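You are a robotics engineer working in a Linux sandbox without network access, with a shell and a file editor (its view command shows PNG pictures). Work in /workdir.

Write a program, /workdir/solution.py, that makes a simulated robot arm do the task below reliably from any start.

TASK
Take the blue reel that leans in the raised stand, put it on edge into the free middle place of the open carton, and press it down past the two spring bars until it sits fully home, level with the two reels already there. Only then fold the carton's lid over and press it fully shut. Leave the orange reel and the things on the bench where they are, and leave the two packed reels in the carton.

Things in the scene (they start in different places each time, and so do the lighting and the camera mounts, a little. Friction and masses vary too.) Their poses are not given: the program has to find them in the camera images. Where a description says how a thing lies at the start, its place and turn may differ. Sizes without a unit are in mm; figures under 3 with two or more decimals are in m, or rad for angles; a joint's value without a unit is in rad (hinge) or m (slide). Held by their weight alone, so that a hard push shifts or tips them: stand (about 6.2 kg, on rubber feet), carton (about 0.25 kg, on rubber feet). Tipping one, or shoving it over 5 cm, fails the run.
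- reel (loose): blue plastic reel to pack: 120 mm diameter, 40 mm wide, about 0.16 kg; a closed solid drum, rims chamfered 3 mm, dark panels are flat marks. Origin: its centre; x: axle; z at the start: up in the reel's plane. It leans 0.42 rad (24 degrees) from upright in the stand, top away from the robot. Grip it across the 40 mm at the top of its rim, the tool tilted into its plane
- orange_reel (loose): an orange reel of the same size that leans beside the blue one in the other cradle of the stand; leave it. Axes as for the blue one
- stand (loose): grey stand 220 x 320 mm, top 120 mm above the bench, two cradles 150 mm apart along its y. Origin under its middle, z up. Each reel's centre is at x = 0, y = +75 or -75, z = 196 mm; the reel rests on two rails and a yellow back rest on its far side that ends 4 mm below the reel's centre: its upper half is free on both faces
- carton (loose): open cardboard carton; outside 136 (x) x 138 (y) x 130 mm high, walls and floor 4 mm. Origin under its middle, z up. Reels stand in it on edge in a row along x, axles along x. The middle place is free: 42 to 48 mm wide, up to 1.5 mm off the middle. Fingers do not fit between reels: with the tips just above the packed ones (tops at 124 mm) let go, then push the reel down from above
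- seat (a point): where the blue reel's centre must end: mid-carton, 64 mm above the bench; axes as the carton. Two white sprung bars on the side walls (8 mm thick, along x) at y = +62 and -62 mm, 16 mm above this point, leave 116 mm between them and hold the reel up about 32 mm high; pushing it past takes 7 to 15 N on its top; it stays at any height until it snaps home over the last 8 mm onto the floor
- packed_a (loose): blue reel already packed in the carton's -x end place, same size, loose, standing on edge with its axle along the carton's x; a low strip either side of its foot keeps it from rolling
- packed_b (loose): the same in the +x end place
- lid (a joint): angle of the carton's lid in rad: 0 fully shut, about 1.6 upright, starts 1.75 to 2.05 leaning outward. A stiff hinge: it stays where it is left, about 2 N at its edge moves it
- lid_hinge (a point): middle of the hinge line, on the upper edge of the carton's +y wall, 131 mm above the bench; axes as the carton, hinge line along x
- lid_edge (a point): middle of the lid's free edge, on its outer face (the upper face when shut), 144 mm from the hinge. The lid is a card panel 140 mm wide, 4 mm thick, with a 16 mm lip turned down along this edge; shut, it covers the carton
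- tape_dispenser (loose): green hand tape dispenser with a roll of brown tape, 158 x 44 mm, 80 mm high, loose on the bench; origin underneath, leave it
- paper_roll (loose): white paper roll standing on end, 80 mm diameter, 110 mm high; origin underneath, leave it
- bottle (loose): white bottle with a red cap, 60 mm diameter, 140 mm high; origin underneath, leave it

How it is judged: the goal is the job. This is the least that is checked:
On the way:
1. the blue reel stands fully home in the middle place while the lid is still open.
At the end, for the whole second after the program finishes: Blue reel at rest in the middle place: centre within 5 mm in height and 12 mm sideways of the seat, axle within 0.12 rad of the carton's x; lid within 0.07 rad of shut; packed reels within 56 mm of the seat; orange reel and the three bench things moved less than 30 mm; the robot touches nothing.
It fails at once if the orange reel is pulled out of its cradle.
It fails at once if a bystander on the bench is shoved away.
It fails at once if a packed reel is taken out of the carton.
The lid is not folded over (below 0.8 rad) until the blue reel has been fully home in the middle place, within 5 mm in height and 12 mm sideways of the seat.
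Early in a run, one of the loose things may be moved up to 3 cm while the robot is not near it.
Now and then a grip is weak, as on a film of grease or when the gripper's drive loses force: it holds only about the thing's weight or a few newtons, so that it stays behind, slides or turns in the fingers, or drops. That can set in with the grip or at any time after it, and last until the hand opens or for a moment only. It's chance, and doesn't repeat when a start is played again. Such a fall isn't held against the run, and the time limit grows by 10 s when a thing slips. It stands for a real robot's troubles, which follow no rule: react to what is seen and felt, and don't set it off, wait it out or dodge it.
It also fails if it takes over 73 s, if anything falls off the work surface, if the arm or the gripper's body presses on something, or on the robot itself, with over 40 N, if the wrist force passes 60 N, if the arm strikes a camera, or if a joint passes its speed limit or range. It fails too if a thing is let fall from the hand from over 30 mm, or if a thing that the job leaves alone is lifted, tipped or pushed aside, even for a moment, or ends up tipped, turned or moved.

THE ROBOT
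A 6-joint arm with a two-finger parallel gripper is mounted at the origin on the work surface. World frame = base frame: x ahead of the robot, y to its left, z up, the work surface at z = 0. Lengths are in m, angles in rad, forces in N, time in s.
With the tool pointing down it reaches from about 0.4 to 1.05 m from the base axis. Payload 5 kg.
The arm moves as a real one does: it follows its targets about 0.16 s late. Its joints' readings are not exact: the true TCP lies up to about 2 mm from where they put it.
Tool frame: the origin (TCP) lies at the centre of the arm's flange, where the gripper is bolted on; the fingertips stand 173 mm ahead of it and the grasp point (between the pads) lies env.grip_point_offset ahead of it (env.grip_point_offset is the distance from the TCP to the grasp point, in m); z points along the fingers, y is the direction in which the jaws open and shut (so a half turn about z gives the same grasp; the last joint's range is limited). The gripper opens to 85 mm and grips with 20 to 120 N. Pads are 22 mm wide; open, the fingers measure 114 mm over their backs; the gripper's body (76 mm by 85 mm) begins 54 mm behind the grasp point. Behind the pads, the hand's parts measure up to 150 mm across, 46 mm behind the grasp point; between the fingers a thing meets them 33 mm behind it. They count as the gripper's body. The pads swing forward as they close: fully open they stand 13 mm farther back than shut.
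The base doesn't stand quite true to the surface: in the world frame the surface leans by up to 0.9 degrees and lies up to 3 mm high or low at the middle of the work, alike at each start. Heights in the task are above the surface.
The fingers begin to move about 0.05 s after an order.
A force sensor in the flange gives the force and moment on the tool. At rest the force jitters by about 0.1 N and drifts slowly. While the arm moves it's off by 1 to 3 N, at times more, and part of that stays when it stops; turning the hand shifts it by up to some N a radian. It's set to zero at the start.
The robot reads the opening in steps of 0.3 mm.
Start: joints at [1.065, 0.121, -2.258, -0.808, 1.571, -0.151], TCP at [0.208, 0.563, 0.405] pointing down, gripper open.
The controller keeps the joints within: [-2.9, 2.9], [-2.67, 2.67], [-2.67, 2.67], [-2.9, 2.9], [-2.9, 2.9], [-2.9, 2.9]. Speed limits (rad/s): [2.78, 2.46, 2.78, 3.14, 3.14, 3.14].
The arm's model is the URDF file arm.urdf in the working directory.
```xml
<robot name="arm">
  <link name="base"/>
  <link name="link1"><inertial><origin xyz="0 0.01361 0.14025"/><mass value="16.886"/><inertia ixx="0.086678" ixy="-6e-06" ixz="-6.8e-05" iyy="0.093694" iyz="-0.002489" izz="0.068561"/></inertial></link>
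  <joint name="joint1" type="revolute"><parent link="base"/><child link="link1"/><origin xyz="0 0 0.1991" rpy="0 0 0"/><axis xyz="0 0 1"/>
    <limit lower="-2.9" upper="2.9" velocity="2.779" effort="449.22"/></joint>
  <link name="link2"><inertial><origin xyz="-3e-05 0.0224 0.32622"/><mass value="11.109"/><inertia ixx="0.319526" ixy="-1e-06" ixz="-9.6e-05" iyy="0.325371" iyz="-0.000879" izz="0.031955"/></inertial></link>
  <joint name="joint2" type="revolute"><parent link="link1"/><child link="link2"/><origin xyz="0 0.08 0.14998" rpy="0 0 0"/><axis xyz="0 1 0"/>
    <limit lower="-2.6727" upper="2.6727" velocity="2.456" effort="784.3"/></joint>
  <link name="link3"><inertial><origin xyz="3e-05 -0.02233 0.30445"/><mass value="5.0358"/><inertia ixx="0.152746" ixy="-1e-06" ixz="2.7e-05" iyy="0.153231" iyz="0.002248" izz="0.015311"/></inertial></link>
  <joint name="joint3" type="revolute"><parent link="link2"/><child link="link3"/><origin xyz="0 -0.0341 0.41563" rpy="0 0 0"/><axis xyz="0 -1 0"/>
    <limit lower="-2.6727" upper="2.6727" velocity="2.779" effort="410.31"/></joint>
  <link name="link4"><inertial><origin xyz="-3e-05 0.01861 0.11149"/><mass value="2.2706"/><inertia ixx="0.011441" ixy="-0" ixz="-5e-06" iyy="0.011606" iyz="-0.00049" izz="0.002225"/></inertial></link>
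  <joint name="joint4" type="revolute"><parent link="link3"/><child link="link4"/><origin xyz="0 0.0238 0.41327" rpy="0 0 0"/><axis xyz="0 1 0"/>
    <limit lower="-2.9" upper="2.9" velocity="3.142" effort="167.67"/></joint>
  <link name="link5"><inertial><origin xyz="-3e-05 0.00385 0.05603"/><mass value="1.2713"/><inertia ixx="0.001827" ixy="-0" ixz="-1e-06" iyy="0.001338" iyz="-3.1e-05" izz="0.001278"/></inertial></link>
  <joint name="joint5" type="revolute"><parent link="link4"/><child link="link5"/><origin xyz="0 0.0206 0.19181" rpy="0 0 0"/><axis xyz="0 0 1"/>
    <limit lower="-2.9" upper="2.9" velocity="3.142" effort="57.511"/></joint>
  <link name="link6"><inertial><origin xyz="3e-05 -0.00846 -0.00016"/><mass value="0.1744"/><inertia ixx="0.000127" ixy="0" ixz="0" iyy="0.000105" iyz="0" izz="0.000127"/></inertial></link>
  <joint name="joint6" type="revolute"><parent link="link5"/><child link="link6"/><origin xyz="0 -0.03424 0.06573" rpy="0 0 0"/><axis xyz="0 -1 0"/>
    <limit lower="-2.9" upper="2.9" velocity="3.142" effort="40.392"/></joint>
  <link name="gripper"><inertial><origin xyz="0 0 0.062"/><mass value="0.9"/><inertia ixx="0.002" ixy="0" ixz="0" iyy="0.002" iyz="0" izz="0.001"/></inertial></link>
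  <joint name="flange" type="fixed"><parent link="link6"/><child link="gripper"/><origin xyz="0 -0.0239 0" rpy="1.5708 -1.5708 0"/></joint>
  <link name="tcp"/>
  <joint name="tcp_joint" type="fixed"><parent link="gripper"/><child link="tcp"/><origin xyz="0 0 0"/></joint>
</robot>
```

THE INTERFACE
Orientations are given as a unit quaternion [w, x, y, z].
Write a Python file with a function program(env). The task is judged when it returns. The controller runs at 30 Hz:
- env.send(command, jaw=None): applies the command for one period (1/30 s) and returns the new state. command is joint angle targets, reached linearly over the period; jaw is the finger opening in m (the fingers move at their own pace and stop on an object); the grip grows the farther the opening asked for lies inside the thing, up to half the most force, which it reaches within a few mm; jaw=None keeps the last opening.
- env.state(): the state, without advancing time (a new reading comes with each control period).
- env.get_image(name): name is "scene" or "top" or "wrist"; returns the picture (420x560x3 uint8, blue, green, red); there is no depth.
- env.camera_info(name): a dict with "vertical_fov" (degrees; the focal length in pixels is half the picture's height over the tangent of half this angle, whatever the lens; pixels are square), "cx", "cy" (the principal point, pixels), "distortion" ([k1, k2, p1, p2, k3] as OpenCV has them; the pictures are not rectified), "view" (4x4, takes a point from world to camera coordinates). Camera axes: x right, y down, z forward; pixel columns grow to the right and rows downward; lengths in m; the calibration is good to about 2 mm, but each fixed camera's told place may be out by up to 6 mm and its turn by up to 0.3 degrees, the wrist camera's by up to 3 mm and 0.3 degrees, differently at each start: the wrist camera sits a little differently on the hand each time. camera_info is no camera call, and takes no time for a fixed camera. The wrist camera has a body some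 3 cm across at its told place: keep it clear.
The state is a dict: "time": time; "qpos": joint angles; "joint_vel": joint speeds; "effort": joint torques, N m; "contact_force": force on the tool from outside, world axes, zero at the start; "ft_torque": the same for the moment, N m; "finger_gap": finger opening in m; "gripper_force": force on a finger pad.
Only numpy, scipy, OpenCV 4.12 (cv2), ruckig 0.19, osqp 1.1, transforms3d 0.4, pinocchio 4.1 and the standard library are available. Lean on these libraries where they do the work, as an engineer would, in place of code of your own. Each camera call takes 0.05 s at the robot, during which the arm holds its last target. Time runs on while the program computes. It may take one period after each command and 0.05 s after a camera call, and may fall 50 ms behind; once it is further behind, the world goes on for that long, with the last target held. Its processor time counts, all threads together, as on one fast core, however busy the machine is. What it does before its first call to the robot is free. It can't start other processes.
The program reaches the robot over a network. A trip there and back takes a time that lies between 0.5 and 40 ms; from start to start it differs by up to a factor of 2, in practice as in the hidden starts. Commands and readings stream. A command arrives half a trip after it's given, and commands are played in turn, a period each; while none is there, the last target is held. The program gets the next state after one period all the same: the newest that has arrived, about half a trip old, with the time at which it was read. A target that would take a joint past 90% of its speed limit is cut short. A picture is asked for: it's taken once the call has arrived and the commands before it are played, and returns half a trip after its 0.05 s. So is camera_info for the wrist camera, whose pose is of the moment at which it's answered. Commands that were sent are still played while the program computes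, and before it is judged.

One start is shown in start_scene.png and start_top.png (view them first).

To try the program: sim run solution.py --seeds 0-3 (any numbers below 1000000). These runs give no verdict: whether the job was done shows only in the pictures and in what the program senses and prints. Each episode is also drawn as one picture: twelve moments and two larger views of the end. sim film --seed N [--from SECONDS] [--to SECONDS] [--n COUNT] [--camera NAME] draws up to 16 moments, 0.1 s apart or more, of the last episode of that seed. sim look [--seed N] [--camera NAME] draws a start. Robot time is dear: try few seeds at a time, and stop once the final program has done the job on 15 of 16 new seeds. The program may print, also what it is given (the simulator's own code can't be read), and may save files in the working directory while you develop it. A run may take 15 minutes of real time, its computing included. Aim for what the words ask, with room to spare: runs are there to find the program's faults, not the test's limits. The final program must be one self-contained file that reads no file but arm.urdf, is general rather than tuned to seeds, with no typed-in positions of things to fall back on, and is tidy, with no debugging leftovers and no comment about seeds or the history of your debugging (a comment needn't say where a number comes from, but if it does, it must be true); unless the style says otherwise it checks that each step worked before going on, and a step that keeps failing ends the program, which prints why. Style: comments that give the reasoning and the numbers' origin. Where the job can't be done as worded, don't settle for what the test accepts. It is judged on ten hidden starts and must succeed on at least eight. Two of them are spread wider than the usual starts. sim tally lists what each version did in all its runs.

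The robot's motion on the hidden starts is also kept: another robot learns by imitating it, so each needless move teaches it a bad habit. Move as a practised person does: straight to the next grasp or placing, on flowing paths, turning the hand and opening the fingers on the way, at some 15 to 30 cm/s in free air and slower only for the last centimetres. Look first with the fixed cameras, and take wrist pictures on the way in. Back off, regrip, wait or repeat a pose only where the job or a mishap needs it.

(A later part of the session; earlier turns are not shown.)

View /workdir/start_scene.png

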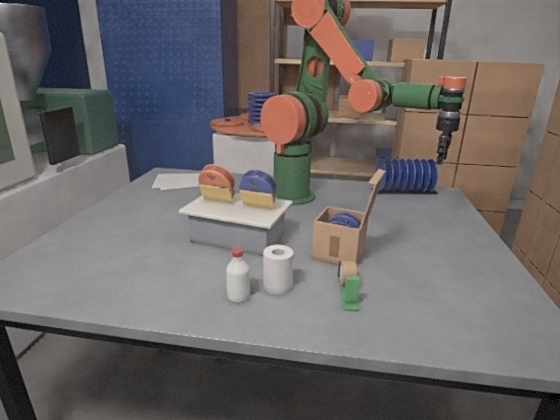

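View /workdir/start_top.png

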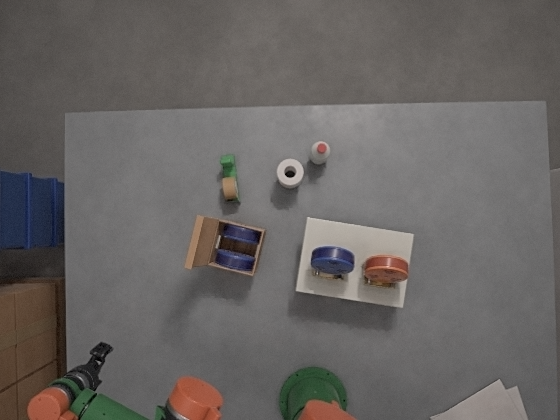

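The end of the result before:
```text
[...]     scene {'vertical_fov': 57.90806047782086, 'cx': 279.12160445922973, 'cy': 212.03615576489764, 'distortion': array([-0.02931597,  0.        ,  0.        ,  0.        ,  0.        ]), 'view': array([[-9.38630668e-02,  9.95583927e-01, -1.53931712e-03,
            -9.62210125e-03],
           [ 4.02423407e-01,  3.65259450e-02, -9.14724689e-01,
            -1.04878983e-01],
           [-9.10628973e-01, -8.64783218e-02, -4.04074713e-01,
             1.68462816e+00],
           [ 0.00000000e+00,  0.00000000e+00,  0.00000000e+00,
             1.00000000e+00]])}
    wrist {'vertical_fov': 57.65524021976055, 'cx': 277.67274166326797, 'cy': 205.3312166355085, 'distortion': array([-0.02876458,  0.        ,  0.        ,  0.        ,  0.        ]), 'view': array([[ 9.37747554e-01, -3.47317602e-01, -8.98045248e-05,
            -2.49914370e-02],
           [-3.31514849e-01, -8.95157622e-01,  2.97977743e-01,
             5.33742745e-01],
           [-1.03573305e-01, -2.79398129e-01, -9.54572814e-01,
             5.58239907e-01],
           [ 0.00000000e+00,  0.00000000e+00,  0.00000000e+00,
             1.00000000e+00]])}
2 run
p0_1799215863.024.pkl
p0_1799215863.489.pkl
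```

```bash
cd /workdir; cat > kin.py <<'E'
import numpy as np, pinocchio as pin
m=pin.buildModelFromUrdf('arm.urdf'); d=m.createData(); fid=m.getFrameId('tcp')
def fk(q):
    pin.framesForwardKinematics(m,d,np.array(q,float)); return d.oMf[fid].homogeneous.copy()
E
python -c "
from kin import *
import pickle,glob,cv2
np.set_printoptions(precision=4,suppress=True)
for f in sorted(glob.glob('data/p0*')):
    D=pickle.load(open(f,'rb')); T=fk(D['state']['qpos']); print(T)
    print(np.linalg.inv(T)@np.linalg.inv(D['wrist'][1]['view']))
    for n in ('top','scene'): print(np.linalg.inv(D[n][1]['view'])[:3,3])
a=cv2.resize(D['top'][0][160:310,130:450],None,fx=4,fy=4,interpolation=cv2.INTER_CUBIC)
b=cv2.resize(D['scene'][0][140:290,120:440],None,fx=4,fy=4,interpolation=cv2.INTER_CUBIC)
cv2.imwrite('m1.png',np.vstack([a,b]))
"
```

View /workdir/m1.png

```text
[[ 0.3474  0.9377 -0.0006  0.2084]
 [ 0.9377 -0.3474 -0.001   0.5624]
 [-0.0011 -0.0002 -1.      0.4041]
 [ 0.      0.      0.      1.    ]]
[[ 0.0001 -0.9549 -0.2969  0.0761]
 [ 1.      0.0001  0.0001  0.025 ]
 [-0.0001 -0.2969  0.9549  0.0302]
 [ 0.      0.      0.      1.    ]]
[0.55   0.0591 1.3345]
[1.5727 0.1809 0.6229]
[[ 0.3474  0.9377 -0.0006  0.2084]
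 [ 0.9377 -0.3474 -0.001   0.5624]
 [-0.0011 -0.0002 -1.      0.4041]
 [ 0.      0.      0.      1.    ]]
[[ 0.0001 -0.9549 -0.2969  0.0761]
 [ 1.      0.0001  0.0001  0.025 ]
 [-0.0001 -0.2969  0.9549  0.0302]
 [ 0.      0.      0.      1.    ]]
[0.5325 0.0699 1.3555]
[1.5754 0.1591 0.5848]
```

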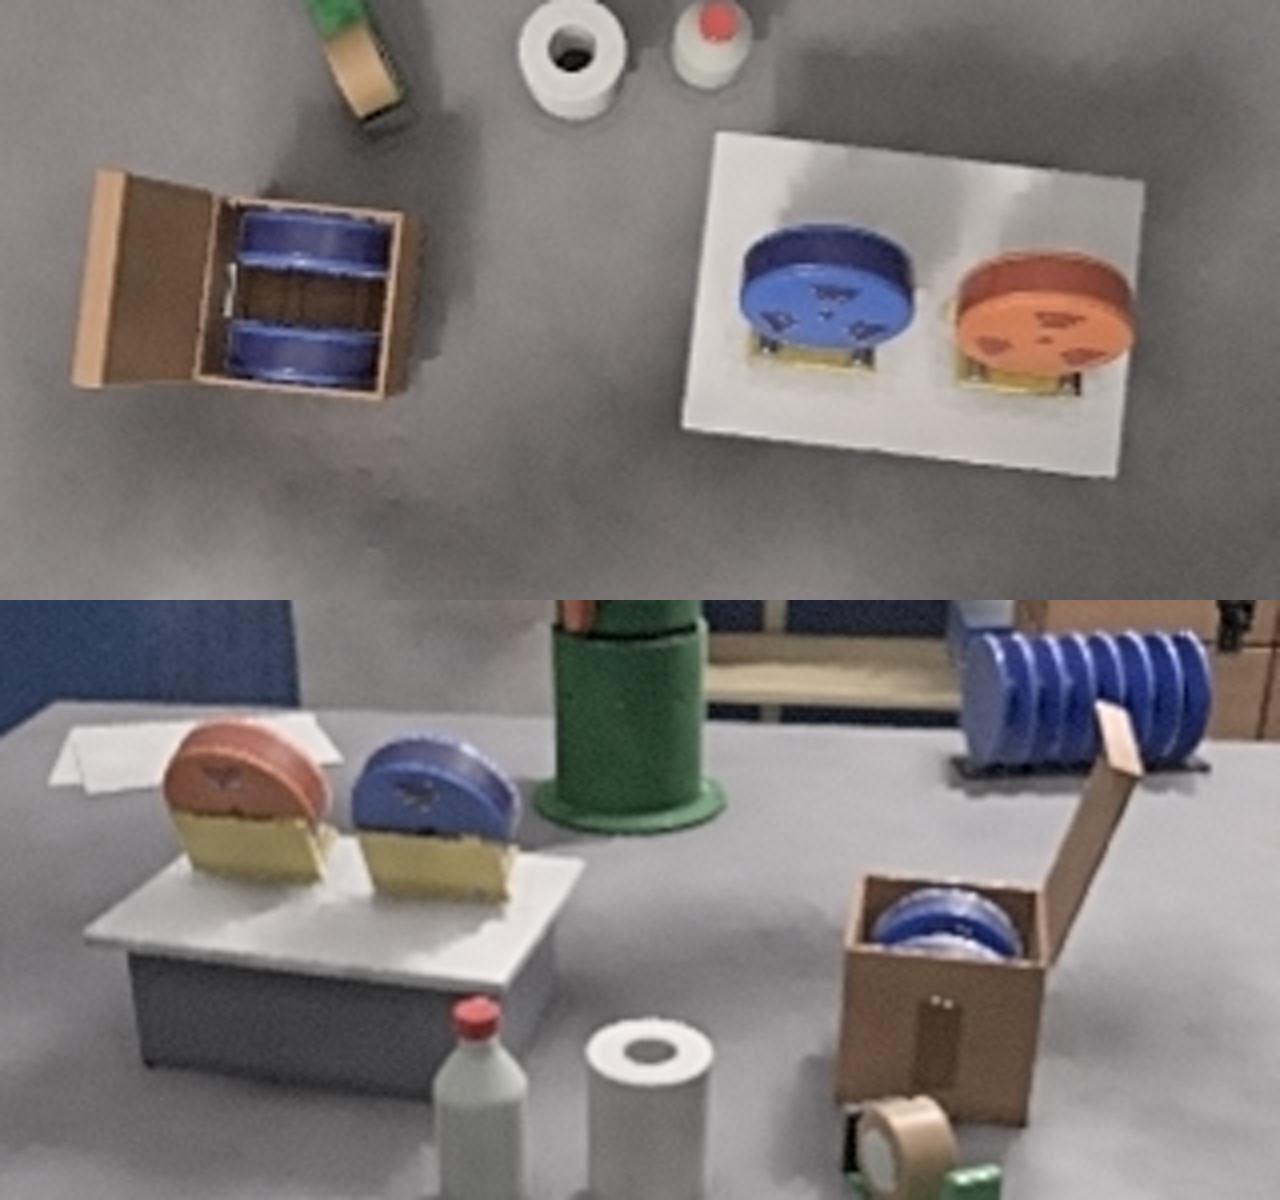

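```bash
cd /workdir; cat > probe1.py <<'E'
import numpy as np, cv2, pickle, time, pinocchio as pin
from transforms3d.euler import euler2mat, mat2euler
m=pin.buildModelFromUrdf('arm.urdf'); d=m.createData(); fid=m.getFrameId('tcp')
R0=np.array([[0,-1,0],[-1,0,0],[0,0,-1.]])
def fk(q):
    pin.framesForwardKinematics(m,d,np.array(q,float)); return d.oMf[fid].homogeneous.copy()
def toT(v):
    T=np.eye(4); T[:3,:3]=euler2mat(*v[3:])@R0; T[:3,3]=v[:3]-T[:3,2]*.173; return T
def tov(T): return np.r_[T[:3,3]+T[:3,2]*.173, mat2euler(T[:3,:3]@R0.T)]
def ik(T,q):
    q=q.copy()
    for i in range(8):
        e=pin.log6(np.linalg.inv(fk(q))@T).vector
        if np.abs(e).max()<1e-6: break
        q+=np.linalg.solve(pin.computeFrameJacobian(m,d,q,fid),e)
    return q
def back(info,uv,z):
    f=210/np.tan(np.radians(info['vertical_fov'])/2); K=np.array([[f,0,info['cx']],[0,f,info['cy']],[0,0,1]])
    n=cv2.undistortPoints(np.array(uv,float).reshape(-1,1,2),K,info['distortion']).reshape(-1,2)
    W=np.linalg.inv(info['view']); r=np.c_[n,np.ones(len(n))]@W[:3,:3].T
    return W[:3,3]+r*((z-W[2,3])/r[:,2])[:,None]
def program(env):
    D={'pics':[],'log':[]}
    for n in ('top','scene'): D[n]=(env.get_image(n),env.camera_info(n))
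    im,info=D['top']; h=cv2.cvtColor(im,cv2.COLOR_BGR2HSV)
    def blobs(mask,z):
        n,l,s,c=cv2.connectedComponentsWithStats(mask.astype(np.uint8)); P=back(info,c,z)
        return sorted([(s[i,4],P[i]) for i in range(1,n) if s[i,4]>80 and P[i,0]>.3 and abs(P[i,1])<.55],key=lambda a:-a[0])
    bl=blobs((h[...,0]>100)&(h[...,0]<135)&(h[...,1]>80),.2); reel=bl[0][1]
    org=[b for b in blobs((h[...,0]<14)&(h[...,1]>130)&(h[...,2]>110),.2) if np.linalg.norm(b[1]-reel)<.19][0][1]
    e=(reel-org)*np.sign(reel[1]-org[1]); sy=np.arctan2(-e[0],e[1])
    pk=[b[1] for b in blobs((h[...,0]>100)&(h[...,0]<135)&(h[...,1]>80),.11)[1:3]]
    c=np.mean(pk,0); e=(pk[0]-pk[1])*np.sign(pk[0][0]-pk[1][0]); cy=np.arctan2(e[1],e[0])
    print(reel,sy,c,cy); D['coarse']=(reel,sy,c,cy)
    s=env.state(); S={'q':s['qpos'].copy()}; S['v']=tov(fk(S['q']))
    def pic(tag):
        t0=env.state()['time']; im=env.get_image('wrist'); D['pics'].append((tag,im,len(D['log']),t0,env.state()))
    def go(v,T,pics=(),jaw=None,tag=''):
        v0=S['v']; n=int(T*30)
        for i in range(1,n+1):
            u=i/n; S['v']=v0+(np.array(v)-v0)*u**3*(10-15*u+6*u*u); S['q']=ik(toT(S['v']),S['q'])
            D['log'].append((S['q'].copy(),env.send(S['q'],jaw)))
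            if i in [int(p*n) for p in pics]: pic(tag)
    v=S['v'].copy(); v[2]=.34; go(v,.8,pics=[.1],tag='start')
    go([c[0],c[1],.32,0,0,cy],2.2,pics=[.5,.7],tag='tocarton'); go(S['v'],.4,pics=[1],tag='carton')
    up=euler2mat(0,.42,sy)[:,2]
    go(np.r_[reel+up*.16,0,.42,sy],1.8,pics=[.3,.5,.7],tag='toreel'); go(S['v'],.4,pics=[1],tag='reel')
    go(np.r_[reel+up*.09,0,.42,sy],.7,pics=[.5],tag='toreel2'); go(S['v'],.4,pics=[1],tag='reel2')
    print(S['q']); D['winfo']=(env.camera_info('wrist'),env.state())
    pickle.dump(D,open(f'data/p1_{time.time():.3f}.pkl','wb'))
E
sim run probe1.py --seeds 0-3; python -c "
import pickle,glob,cv2,numpy as np
D=pickle.load(open(sorted(glob.glob('data/p1*'))[0],'rb'))
a=[p[1] for p in D['pics'][1:]]
for p in D['pics']: print(p[0],p[3],p[4]['time'],[round(D['log'][min(p[2]+k,len(D['log'])-1)][1]['time'],4) for k in (-2,-1,0,1,2)])
cv2.imwrite('m1.png',np.vstack([np.hstack(a[i:i+3]) for i in (0,3,6)]))
"
```

View /workdir/m1.png

```text
seed 0: ran (8.72 s)
  peaks (forces smoothed over 0.04 s; joint_speed as a share of its limit): {'wrist_N': 1.78, 'joint_speed': 0.48}
  printed:
    [ 0.57168936 -0.1751763   0.2       ] 0.2278398177369709 [0.45549094 0.23402412 0.11      ] 0.13560687174635502
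    [-0.33205203  0.22090207 -1.77446215 -0.06282825  1.35250569  1.05097315]
seed 1: ran (8.73 s)
  peaks (forces smoothed over 0.04 s; joint_speed as a share of its limit): {'wrist_N': 1.47, 'joint_speed': 0.55}
  printed:
    [ 0.55157795 -0.07732812  0.2       ] -0.14189612927874626 [0.55297067 0.29423665 0.11      ] -0.11637118285519263
    [-0.27142847  0.16005895 -1.81324153  0.014376    1.51810092  1.4524085 ]
seed 2: ran (8.73 s)
  peaks (forces smoothed over 0.04 s; joint_speed as a share of its limit): {'wrist_N': 1.5, 'joint_speed': 0.55}
  printed:
    [ 0.53016761 -0.10021851  0.2       ] 0.19915260913996183 [0.48510065 0.29859278 0.11      ] -0.04841714698080377
    [-0.24905451  0.10211118 -1.90102852 -0.04971249  1.39315895  1.15707844]
seed 3: ran (8.72 s)
  peaks (forces smoothed over 0.04 s; joint_speed as a share of its limit): {'wrist_N': 1.3, 'joint_speed': 0.5}
  printed:
    [ 0.44675033 -0.07392973  0.2       ] 0.34017571876007824 [0.45689074 0.28484507 0.11      ] 0.17195583103956222
    [-0.21179355 -0.12160961 -2.1346703  -0.07889245  1.35531557  1.05855841]
seed 0 drawn, picture: /workdir/pics/film_6_0.png
seed 1 drawn, picture: /workdir/pics/film_6_1.png
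seed 2 drawn, picture: /workdir/pics/film_6_2.png
seed 3 drawn, picture: /workdir/pics/film_6_3.png
4 run
start 0.175 0.2333 [0.1417, 0.175, 0.2667, 0.3, 0.3333]
tocarton 2.0667 2.125 [2.0333, 2.0667, 2.1583, 2.1917, 2.225]
tocarton 2.5583 2.625 [2.525, 2.5583, 2.6583, 2.6917, 2.725]
carton 3.6917 3.75 [3.6583, 3.6917, 3.7833, 3.8167, 3.85]
toreel 4.2833 4.3417 [4.25, 4.2833, 4.375, 4.4083, 4.4417]
toreel 4.7083 4.7667 [4.675, 4.7083, 4.8, 4.8333, 4.8667]
toreel 5.1 5.1667 [5.0667, 5.1, 5.2, 5.2333, 5.2667]
reel 6.1333 6.1917 [6.1, 6.1333, 6.225, 6.2583, 6.2917]
toreel2 6.525 6.5833 [6.4917, 6.525, 6.6167, 6.65, 6.6833]
reel2 7.35 7.4083 [7.3167, 7.35, 7.35, 7.35, 7.35]
```

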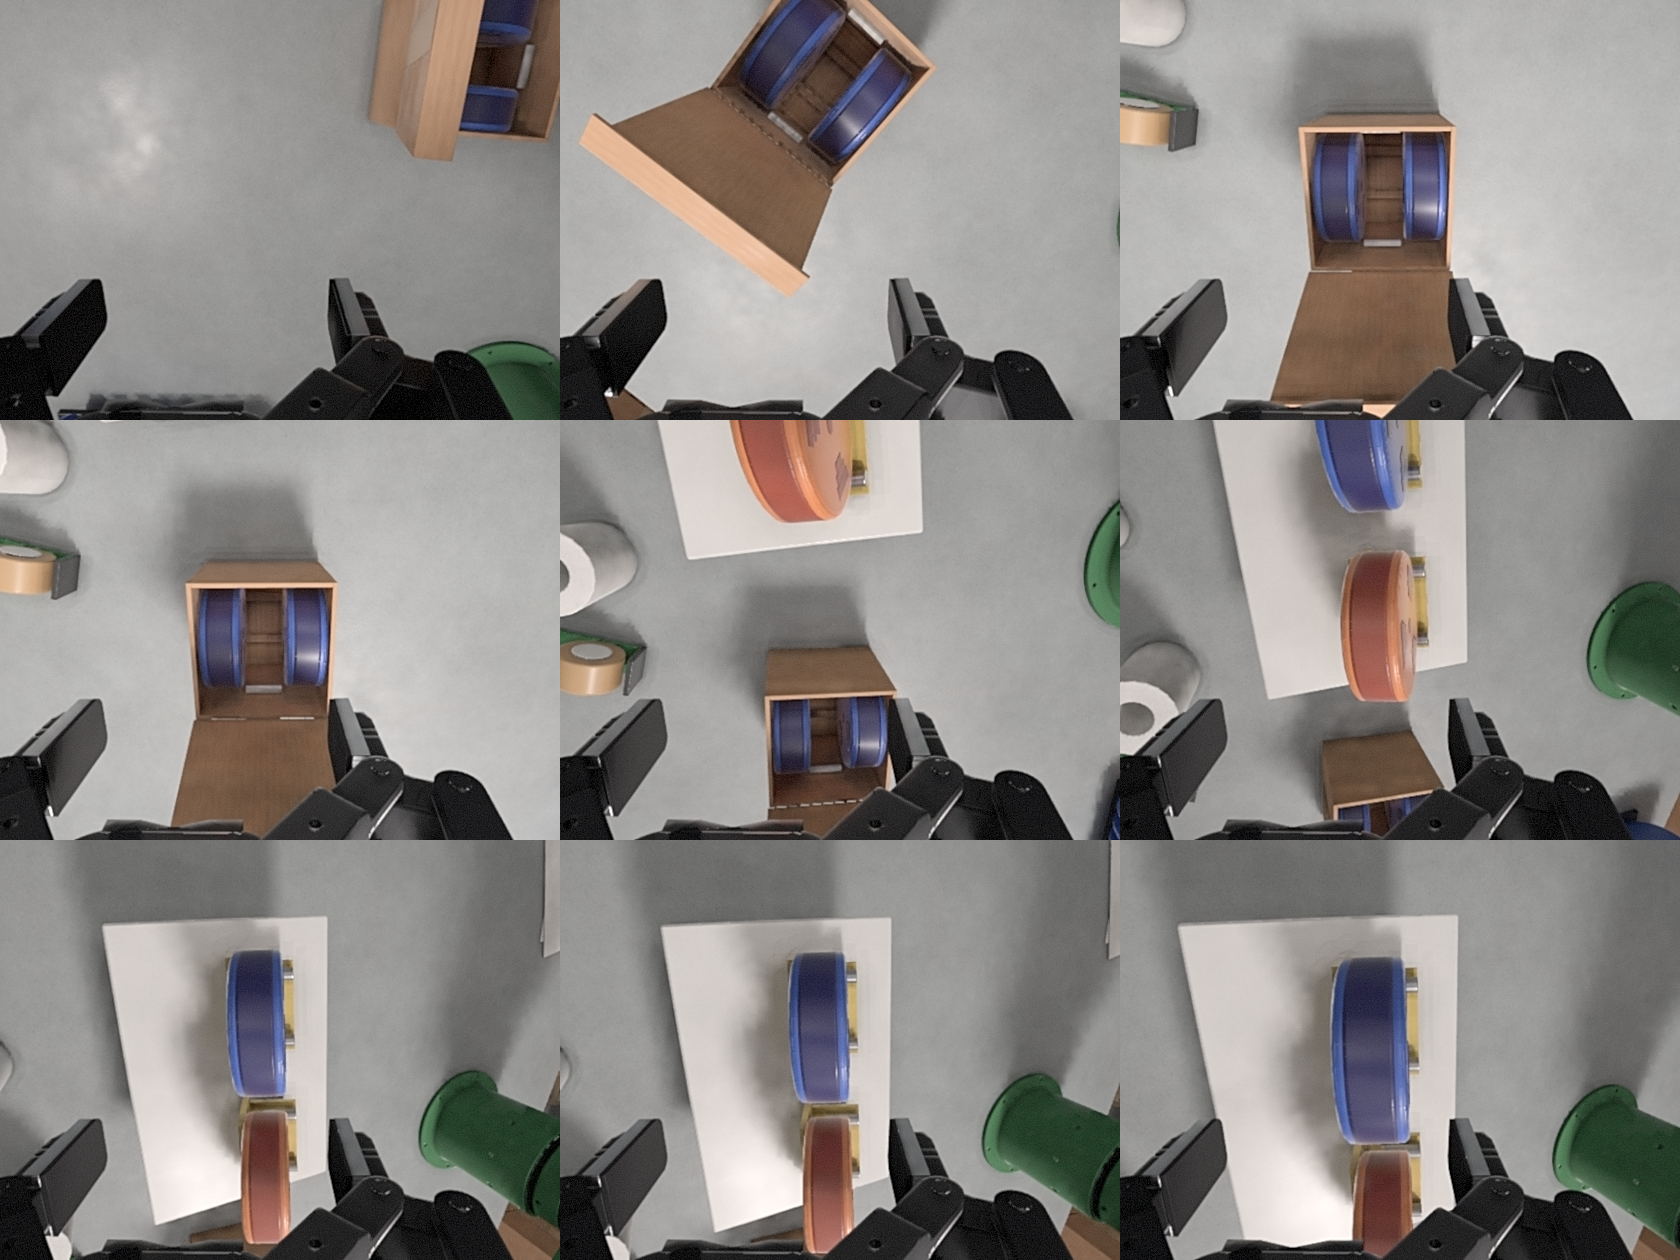

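```bash
cd /workdir; python -c "
import pickle,glob,cv2,numpy as np
Ds=[pickle.load(open(f,'rb')) for f in sorted(glob.glob('data/p1*'))]
z=lambda a,k:cv2.resize(a,None,fx=k,fy=k,interpolation=cv2.INTER_CUBIC)
cv2.imwrite('m1.png',np.vstack([np.hstack([z(D['pics'][4][1][120:320,160:360],4) for D in Ds[i:i+2]]) for i in (0,2)]))
cv2.imwrite('m2.png',np.vstack([np.hstack([z(D['pics'][0][1][260:360,20:420],3),z(D['pics'][-1][1][70:370,130:430],1)]) for D in Ds]))
for D in Ds: print([ (p[0],round(p[4]['time']-p[3],4)) for p in D['pics']])
D=Ds[0]
from kin import *
np.set_printoptions(precision=4,suppress=True,linewidth=150)
for q,s in D['log'][::6]: print(round(s['time'],3),fk(q)[:3,3],fk(s['qpos'])[:3,3],s['contact_force'],s['ft_torque'])
"
```

View /workdir/m1.png

View /workdir/m2.png

```text
[('start', 0.0583), ('tocarton', 0.0583), ('tocarton', 0.0667), ('carton', 0.0583), ('toreel', 0.0584), ('toreel', 0.0584), ('toreel', 0.0667), ('reel', 0.0584), ('toreel2', 0.0583), ('reel2', 0.0583)]
[('start', 0.0583), ('tocarton', 0.0666), ('tocarton', 0.0583), ('carton', 0.0666), ('toreel', 0.0583), ('toreel', 0.0583), ('toreel', 0.0667), ('reel', 0.0583), ('toreel2', 0.0584), ('reel2', 0.0667)]
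[('start', 0.0583), ('tocarton', 0.0666), ('tocarton', 0.0666), ('carton', 0.0583), ('toreel', 0.0583), ('toreel', 0.0666), ('toreel', 0.0583), ('reel', 0.0583), ('toreel2', 0.0667), ('reel2', 0.0583)]
[('start', 0.0583), ('tocarton', 0.0666), ('tocarton', 0.0583), ('carton', 0.0583), ('toreel', 0.0667), ('toreel', 0.0666), ('toreel', 0.0583), ('reel', 0.0583), ('toreel2', 0.0667), ('reel2', 0.0583)]
0.142 [0.2084 0.5624 0.4043] [0.2083 0.5624 0.4042] [0.2888 0.1598 0.0421] [-0.0037  0.0026  0.0014]
0.4 [0.2084 0.5624 0.4207] [0.2081 0.562  0.4047] [-0.1415 -0.0567 -0.2477] [-0.0073  0.0089  0.001 ]
0.6 [0.2084 0.5624 0.4671] [0.2082 0.5621 0.4262] [-0.4956 -0.3453 -1.4445] [-0.0025 -0.0024  0.0006]
0.8 [0.2084 0.5624 0.506 ] [0.2083 0.5623 0.4776] [-0.6135  0.4733  0.012 ] [-0.0013  0.0015 -0.0061]
1.0 [0.2084 0.5624 0.513 ] [0.2081 0.5619 0.5131] [0.1645 0.3684 0.4308] [ 0.0069 -0.0031  0.0015]
1.2 [0.2109 0.5591 0.5128] [0.2083 0.5621 0.5121] [ 0.2727  0.8582 -0.6427] [0.0153 0.0088 0.0029]
1.4 [0.2221 0.5442 0.5119] [0.2134 0.5571 0.51  ] [-0.0205  1.7659 -0.9309] [ 0.0505  0.0175 -0.0176]
1.6 [0.2448 0.514  0.5101] [0.2272 0.5384 0.5095] [ 0.6943  1.4718 -0.4874] [ 0.0231 -0.0268 -0.0087]
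1.8 [0.278  0.4699 0.5074] [0.2524 0.5051 0.5076] [ 1.7591 -0.4546 -0.485 ] [-0.0151 -0.0739 -0.0055]
2.0 [0.318  0.4167 0.5041] [0.2873 0.4587 0.5054] [ 3.5275 -2.5636 -0.1134] [-0.0752 -0.1097 -0.0363]
2.258 [0.3598 0.3612 0.5007] [0.3326 0.3974 0.5029] [ 4.6284 -4.7277  0.4597] [-0.1647 -0.1247 -0.0636]
2.458 [0.398  0.3104 0.4977] [0.3689 0.3501 0.4992] [ 4.5719 -7.7735 -0.8018] [-0.2834 -0.1649 -0.0942]
2.725 [0.4279 0.2707 0.4952] [0.4114 0.2925 0.4961] [  3.2896 -10.1597  -1.4802] [-0.3716 -0.1065 -0.1064]
2.925 [0.4467 0.2457 0.4937] [0.432  0.2644 0.4938] [  3.1013 -11.5653  -0.5103] [-0.3993 -0.0735 -0.1125]
3.125 [0.4545 0.2353 0.4931] [0.4479 0.2426 0.4908] [  1.3017 -12.104   -0.8494] [-0.4356 -0.0356 -0.1213]
3.325 [0.4555 0.234  0.493 ] [0.4541 0.2349 0.4911] [  0.706  -12.2676  -0.3538] [-0.4197 -0.0104 -0.1211]
3.525 [0.4555 0.234  0.493 ] [0.455  0.2345 0.4926] [  0.2277 -11.6642  -0.4918] [-0.4004  0.0044 -0.1243]
3.783 [0.4555 0.234  0.493 ] [0.4552 0.2343 0.4929] [ -0.1211 -12.2416  -0.5578] [-0.4025  0.0147 -0.1167]
3.983 [0.46   0.2272 0.4935] [0.456  0.2332 0.4933] [ -0.1881 -11.4521  -0.0388] [-0.3746  0.0163 -0.1182]
4.183 [0.4791 0.1979 0.4953] [0.4637 0.2212 0.4936] [  0.0036 -11.6975  -0.723 ] [-0.3522  0.0136 -0.0984]
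4.442 [0.5153 0.1428 0.4983] [0.4929 0.1775 0.4979] [  0.7448 -11.9      0.0986] [-0.3927 -0.06   -0.0913]
4.642 [0.5636 0.0695 0.5014] [0.5257 0.1265 0.5001] [  0.9302 -11.4722  -0.8167] [-0.3696 -0.0461 -0.0732]
4.9 [ 0.6148 -0.0084  0.5035] [0.5827 0.0416 0.5037] [  0.9791 -11.6864  -0.2769] [-0.3586 -0.1511 -0.039 ]
5.1 [ 0.6592 -0.076   0.5042] [ 0.6247 -0.0241  0.5058] [ -0.5745 -11.6924  -1.1977] [-0.3819 -0.1847  0.0109]
5.367 [ 0.6892 -0.1218  0.5042] [ 0.6686 -0.0914  0.5021] [  0.2724 -11.4473  -0.671 ] [-0.3337 -0.2461  0.03  ]
5.567 [ 0.7023 -0.1419  0.5041] [ 0.6929 -0.1284  0.5051] [  0.6011 -12.9943   0.1102] [-0.3901 -0.3064  0.0807]
5.767 [ 0.704  -0.1445  0.5041] [ 0.7029 -0.1437  0.5022] [  1.0607 -12.1099  -0.9742] [-0.3592 -0.3113  0.0618]
5.967 [ 0.704  -0.1445  0.5041] [ 0.7029 -0.1441  0.5042] [  0.8729 -12.1355  -0.264 ] [-0.3515 -0.2926  0.0701]
6.225 [ 0.7039 -0.1445  0.504 ] [ 0.7034 -0.1443  0.5056] [  0.6315 -11.7255  -1.2492] [-0.3404 -0.3011  0.0493]
6.425 [ 0.6981 -0.1459  0.4906] [ 0.7038 -0.1445  0.5041] [  0.5477 -11.6129  -0.3045] [-0.3395 -0.2886  0.0548]
6.683 [ 0.6841 -0.1491  0.4584] [ 0.6921 -0.1465  0.4752] [  1.3024 -11.692   -0.9726] [-0.3297 -0.2985  0.0595]
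6.883 [ 0.6764 -0.1509  0.4406] [ 0.6817 -0.1494  0.4524] [  1.2207 -11.7445   0.1343] [-0.3395 -0.3172  0.0624]
7.083 [ 0.6762 -0.151   0.4401] [ 0.6759 -0.1505  0.44  ] [  0.7911 -11.9518  -1.2767] [-0.3436 -0.2842  0.0632]
7.283 [ 0.6762 -0.151   0.4401] [ 0.6765 -0.1509  0.441 ] [  1.0617 -11.3998  -0.4864] [-0.3431 -0.3113  0.0637]
```

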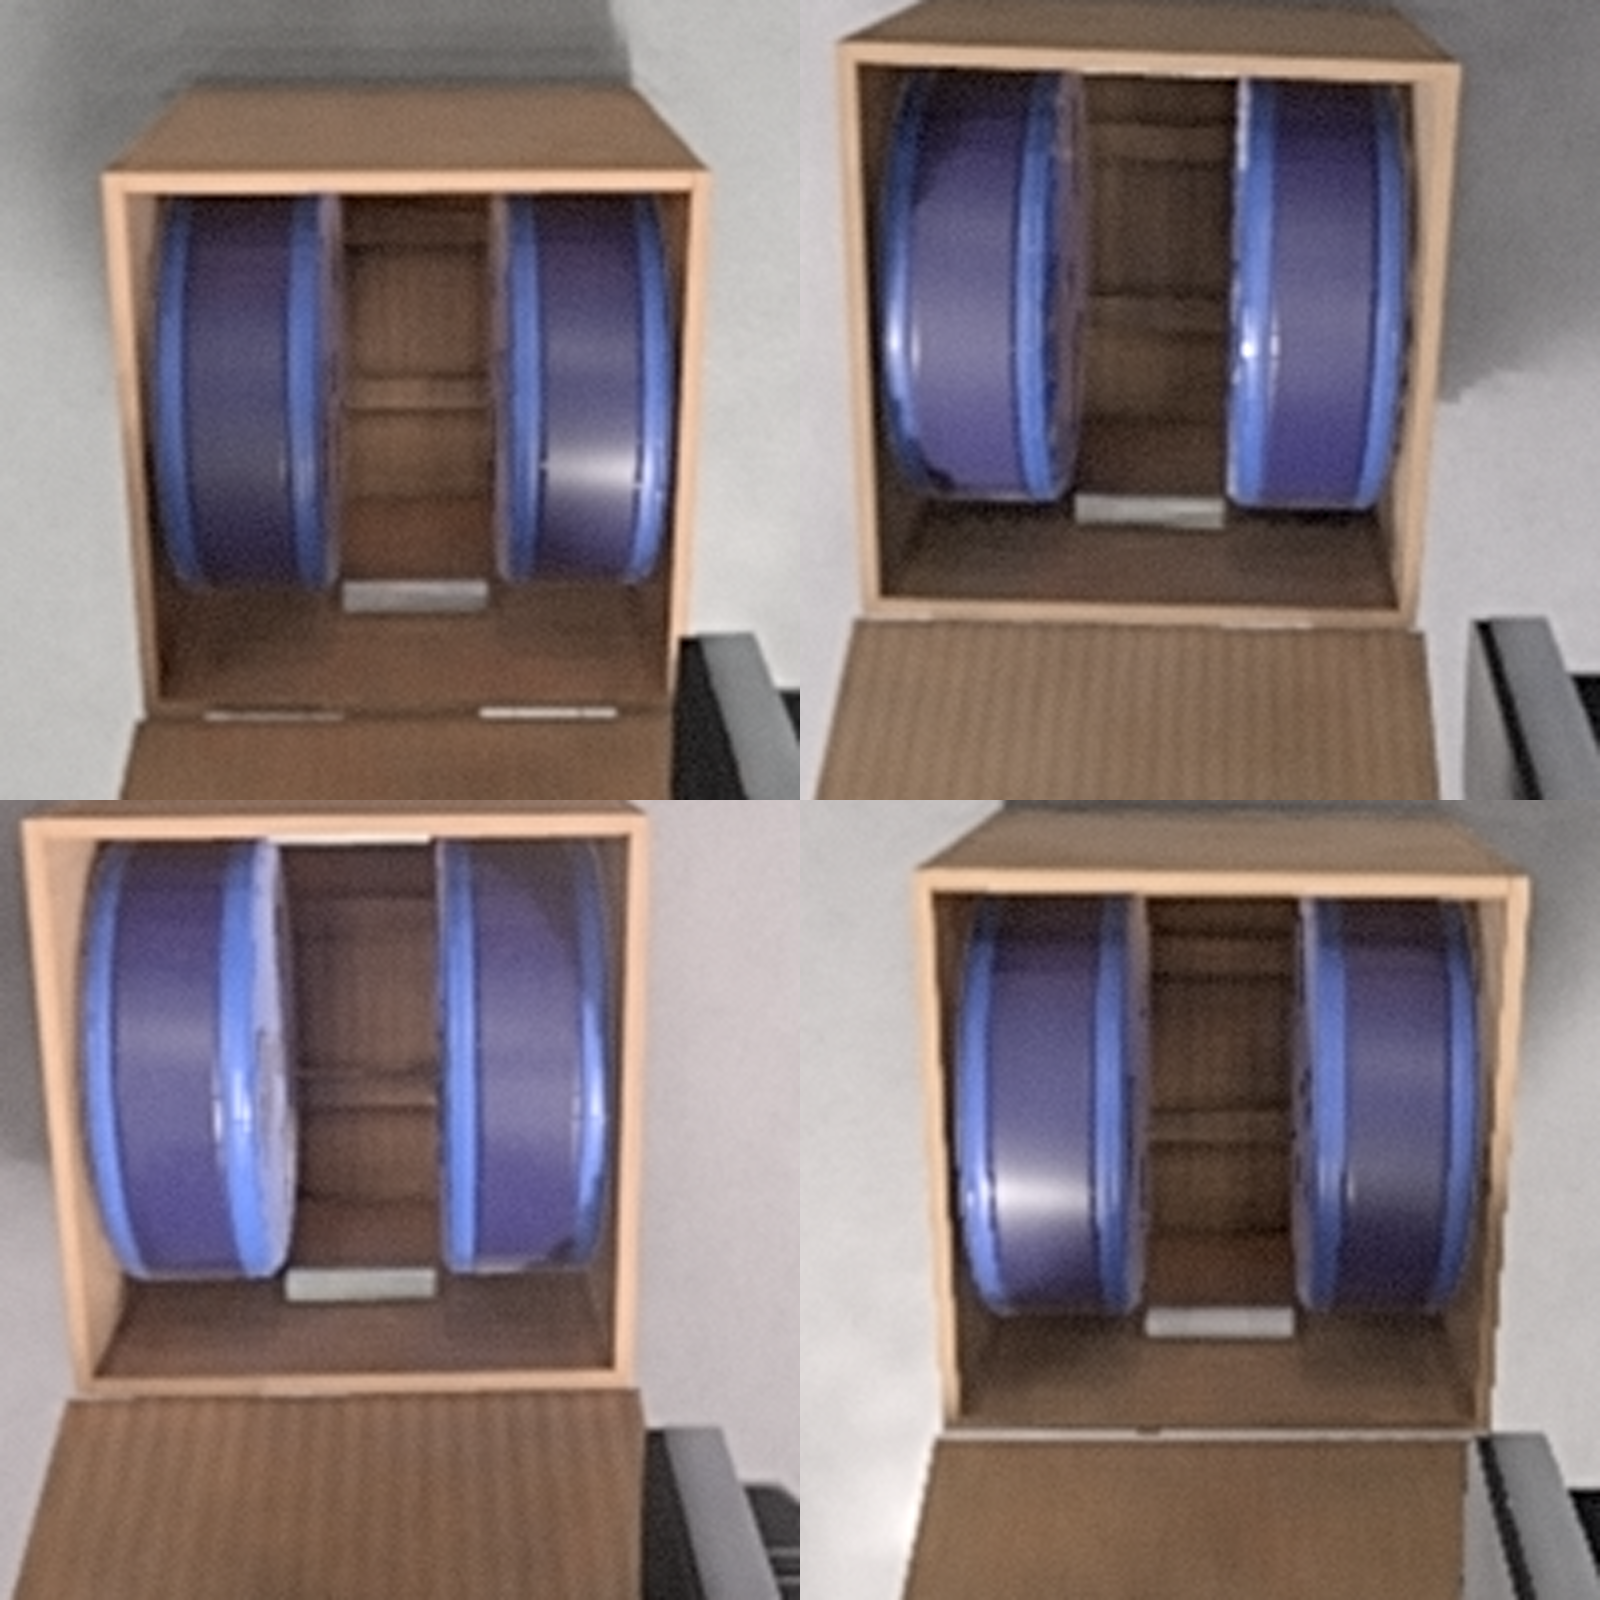

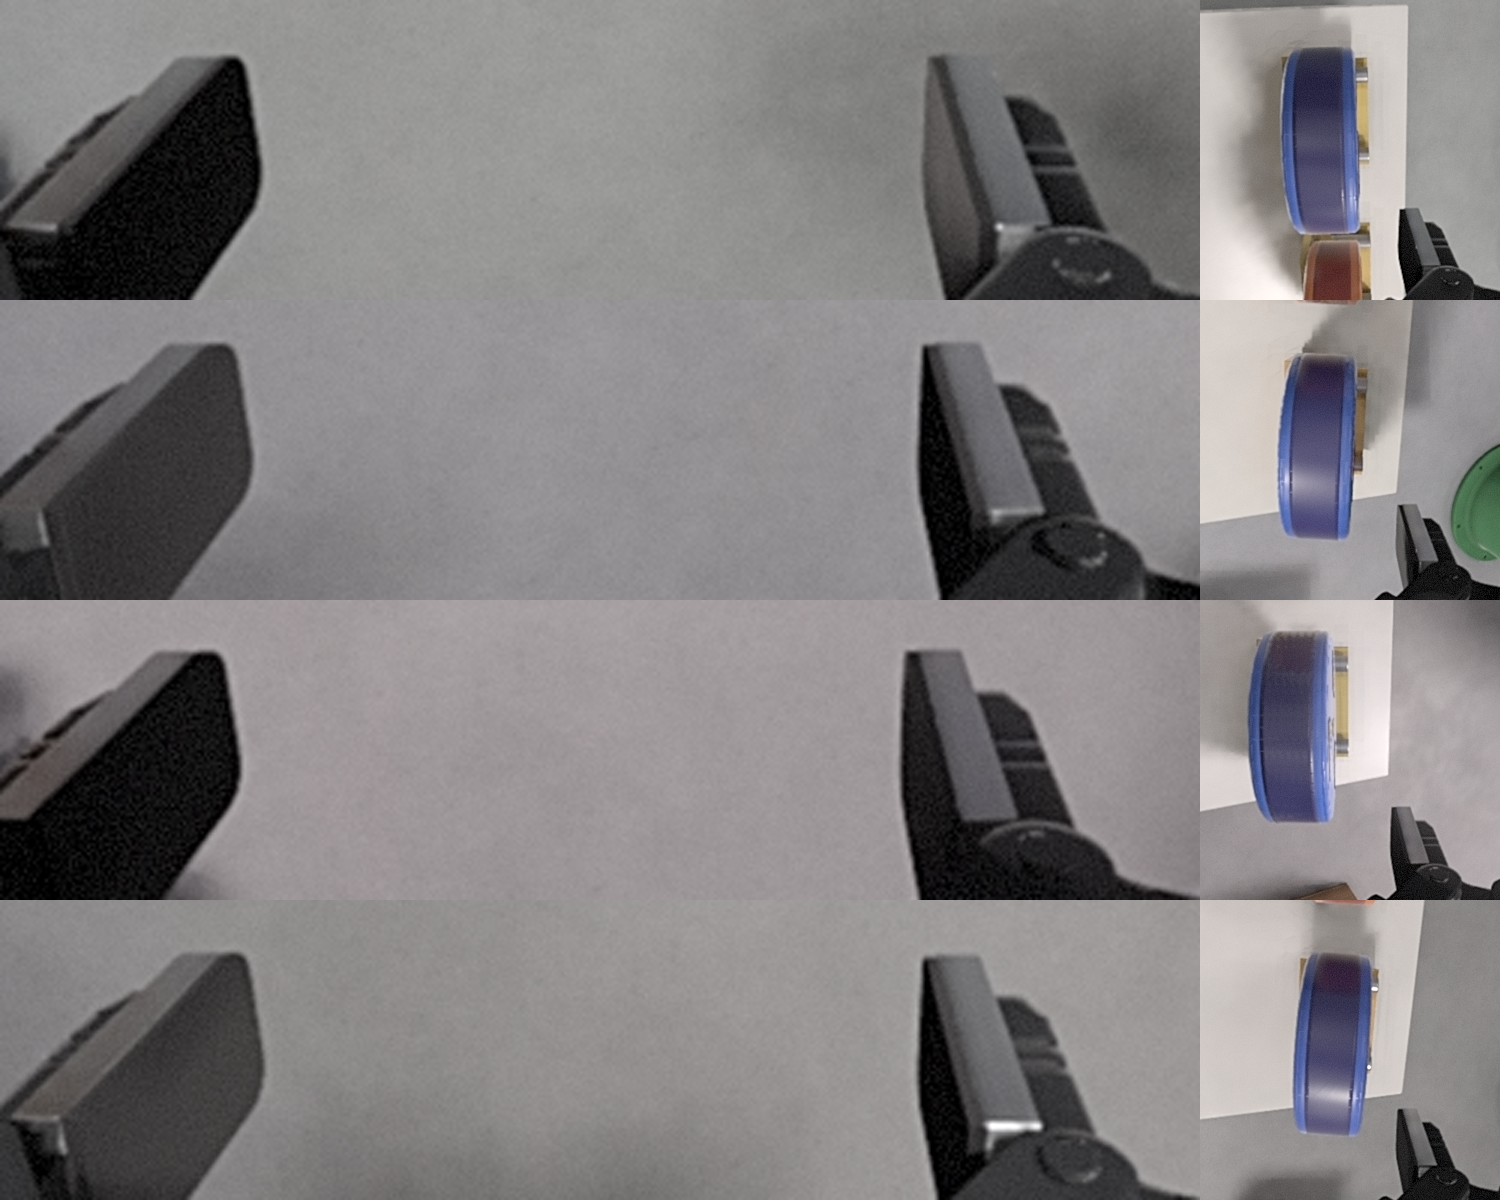

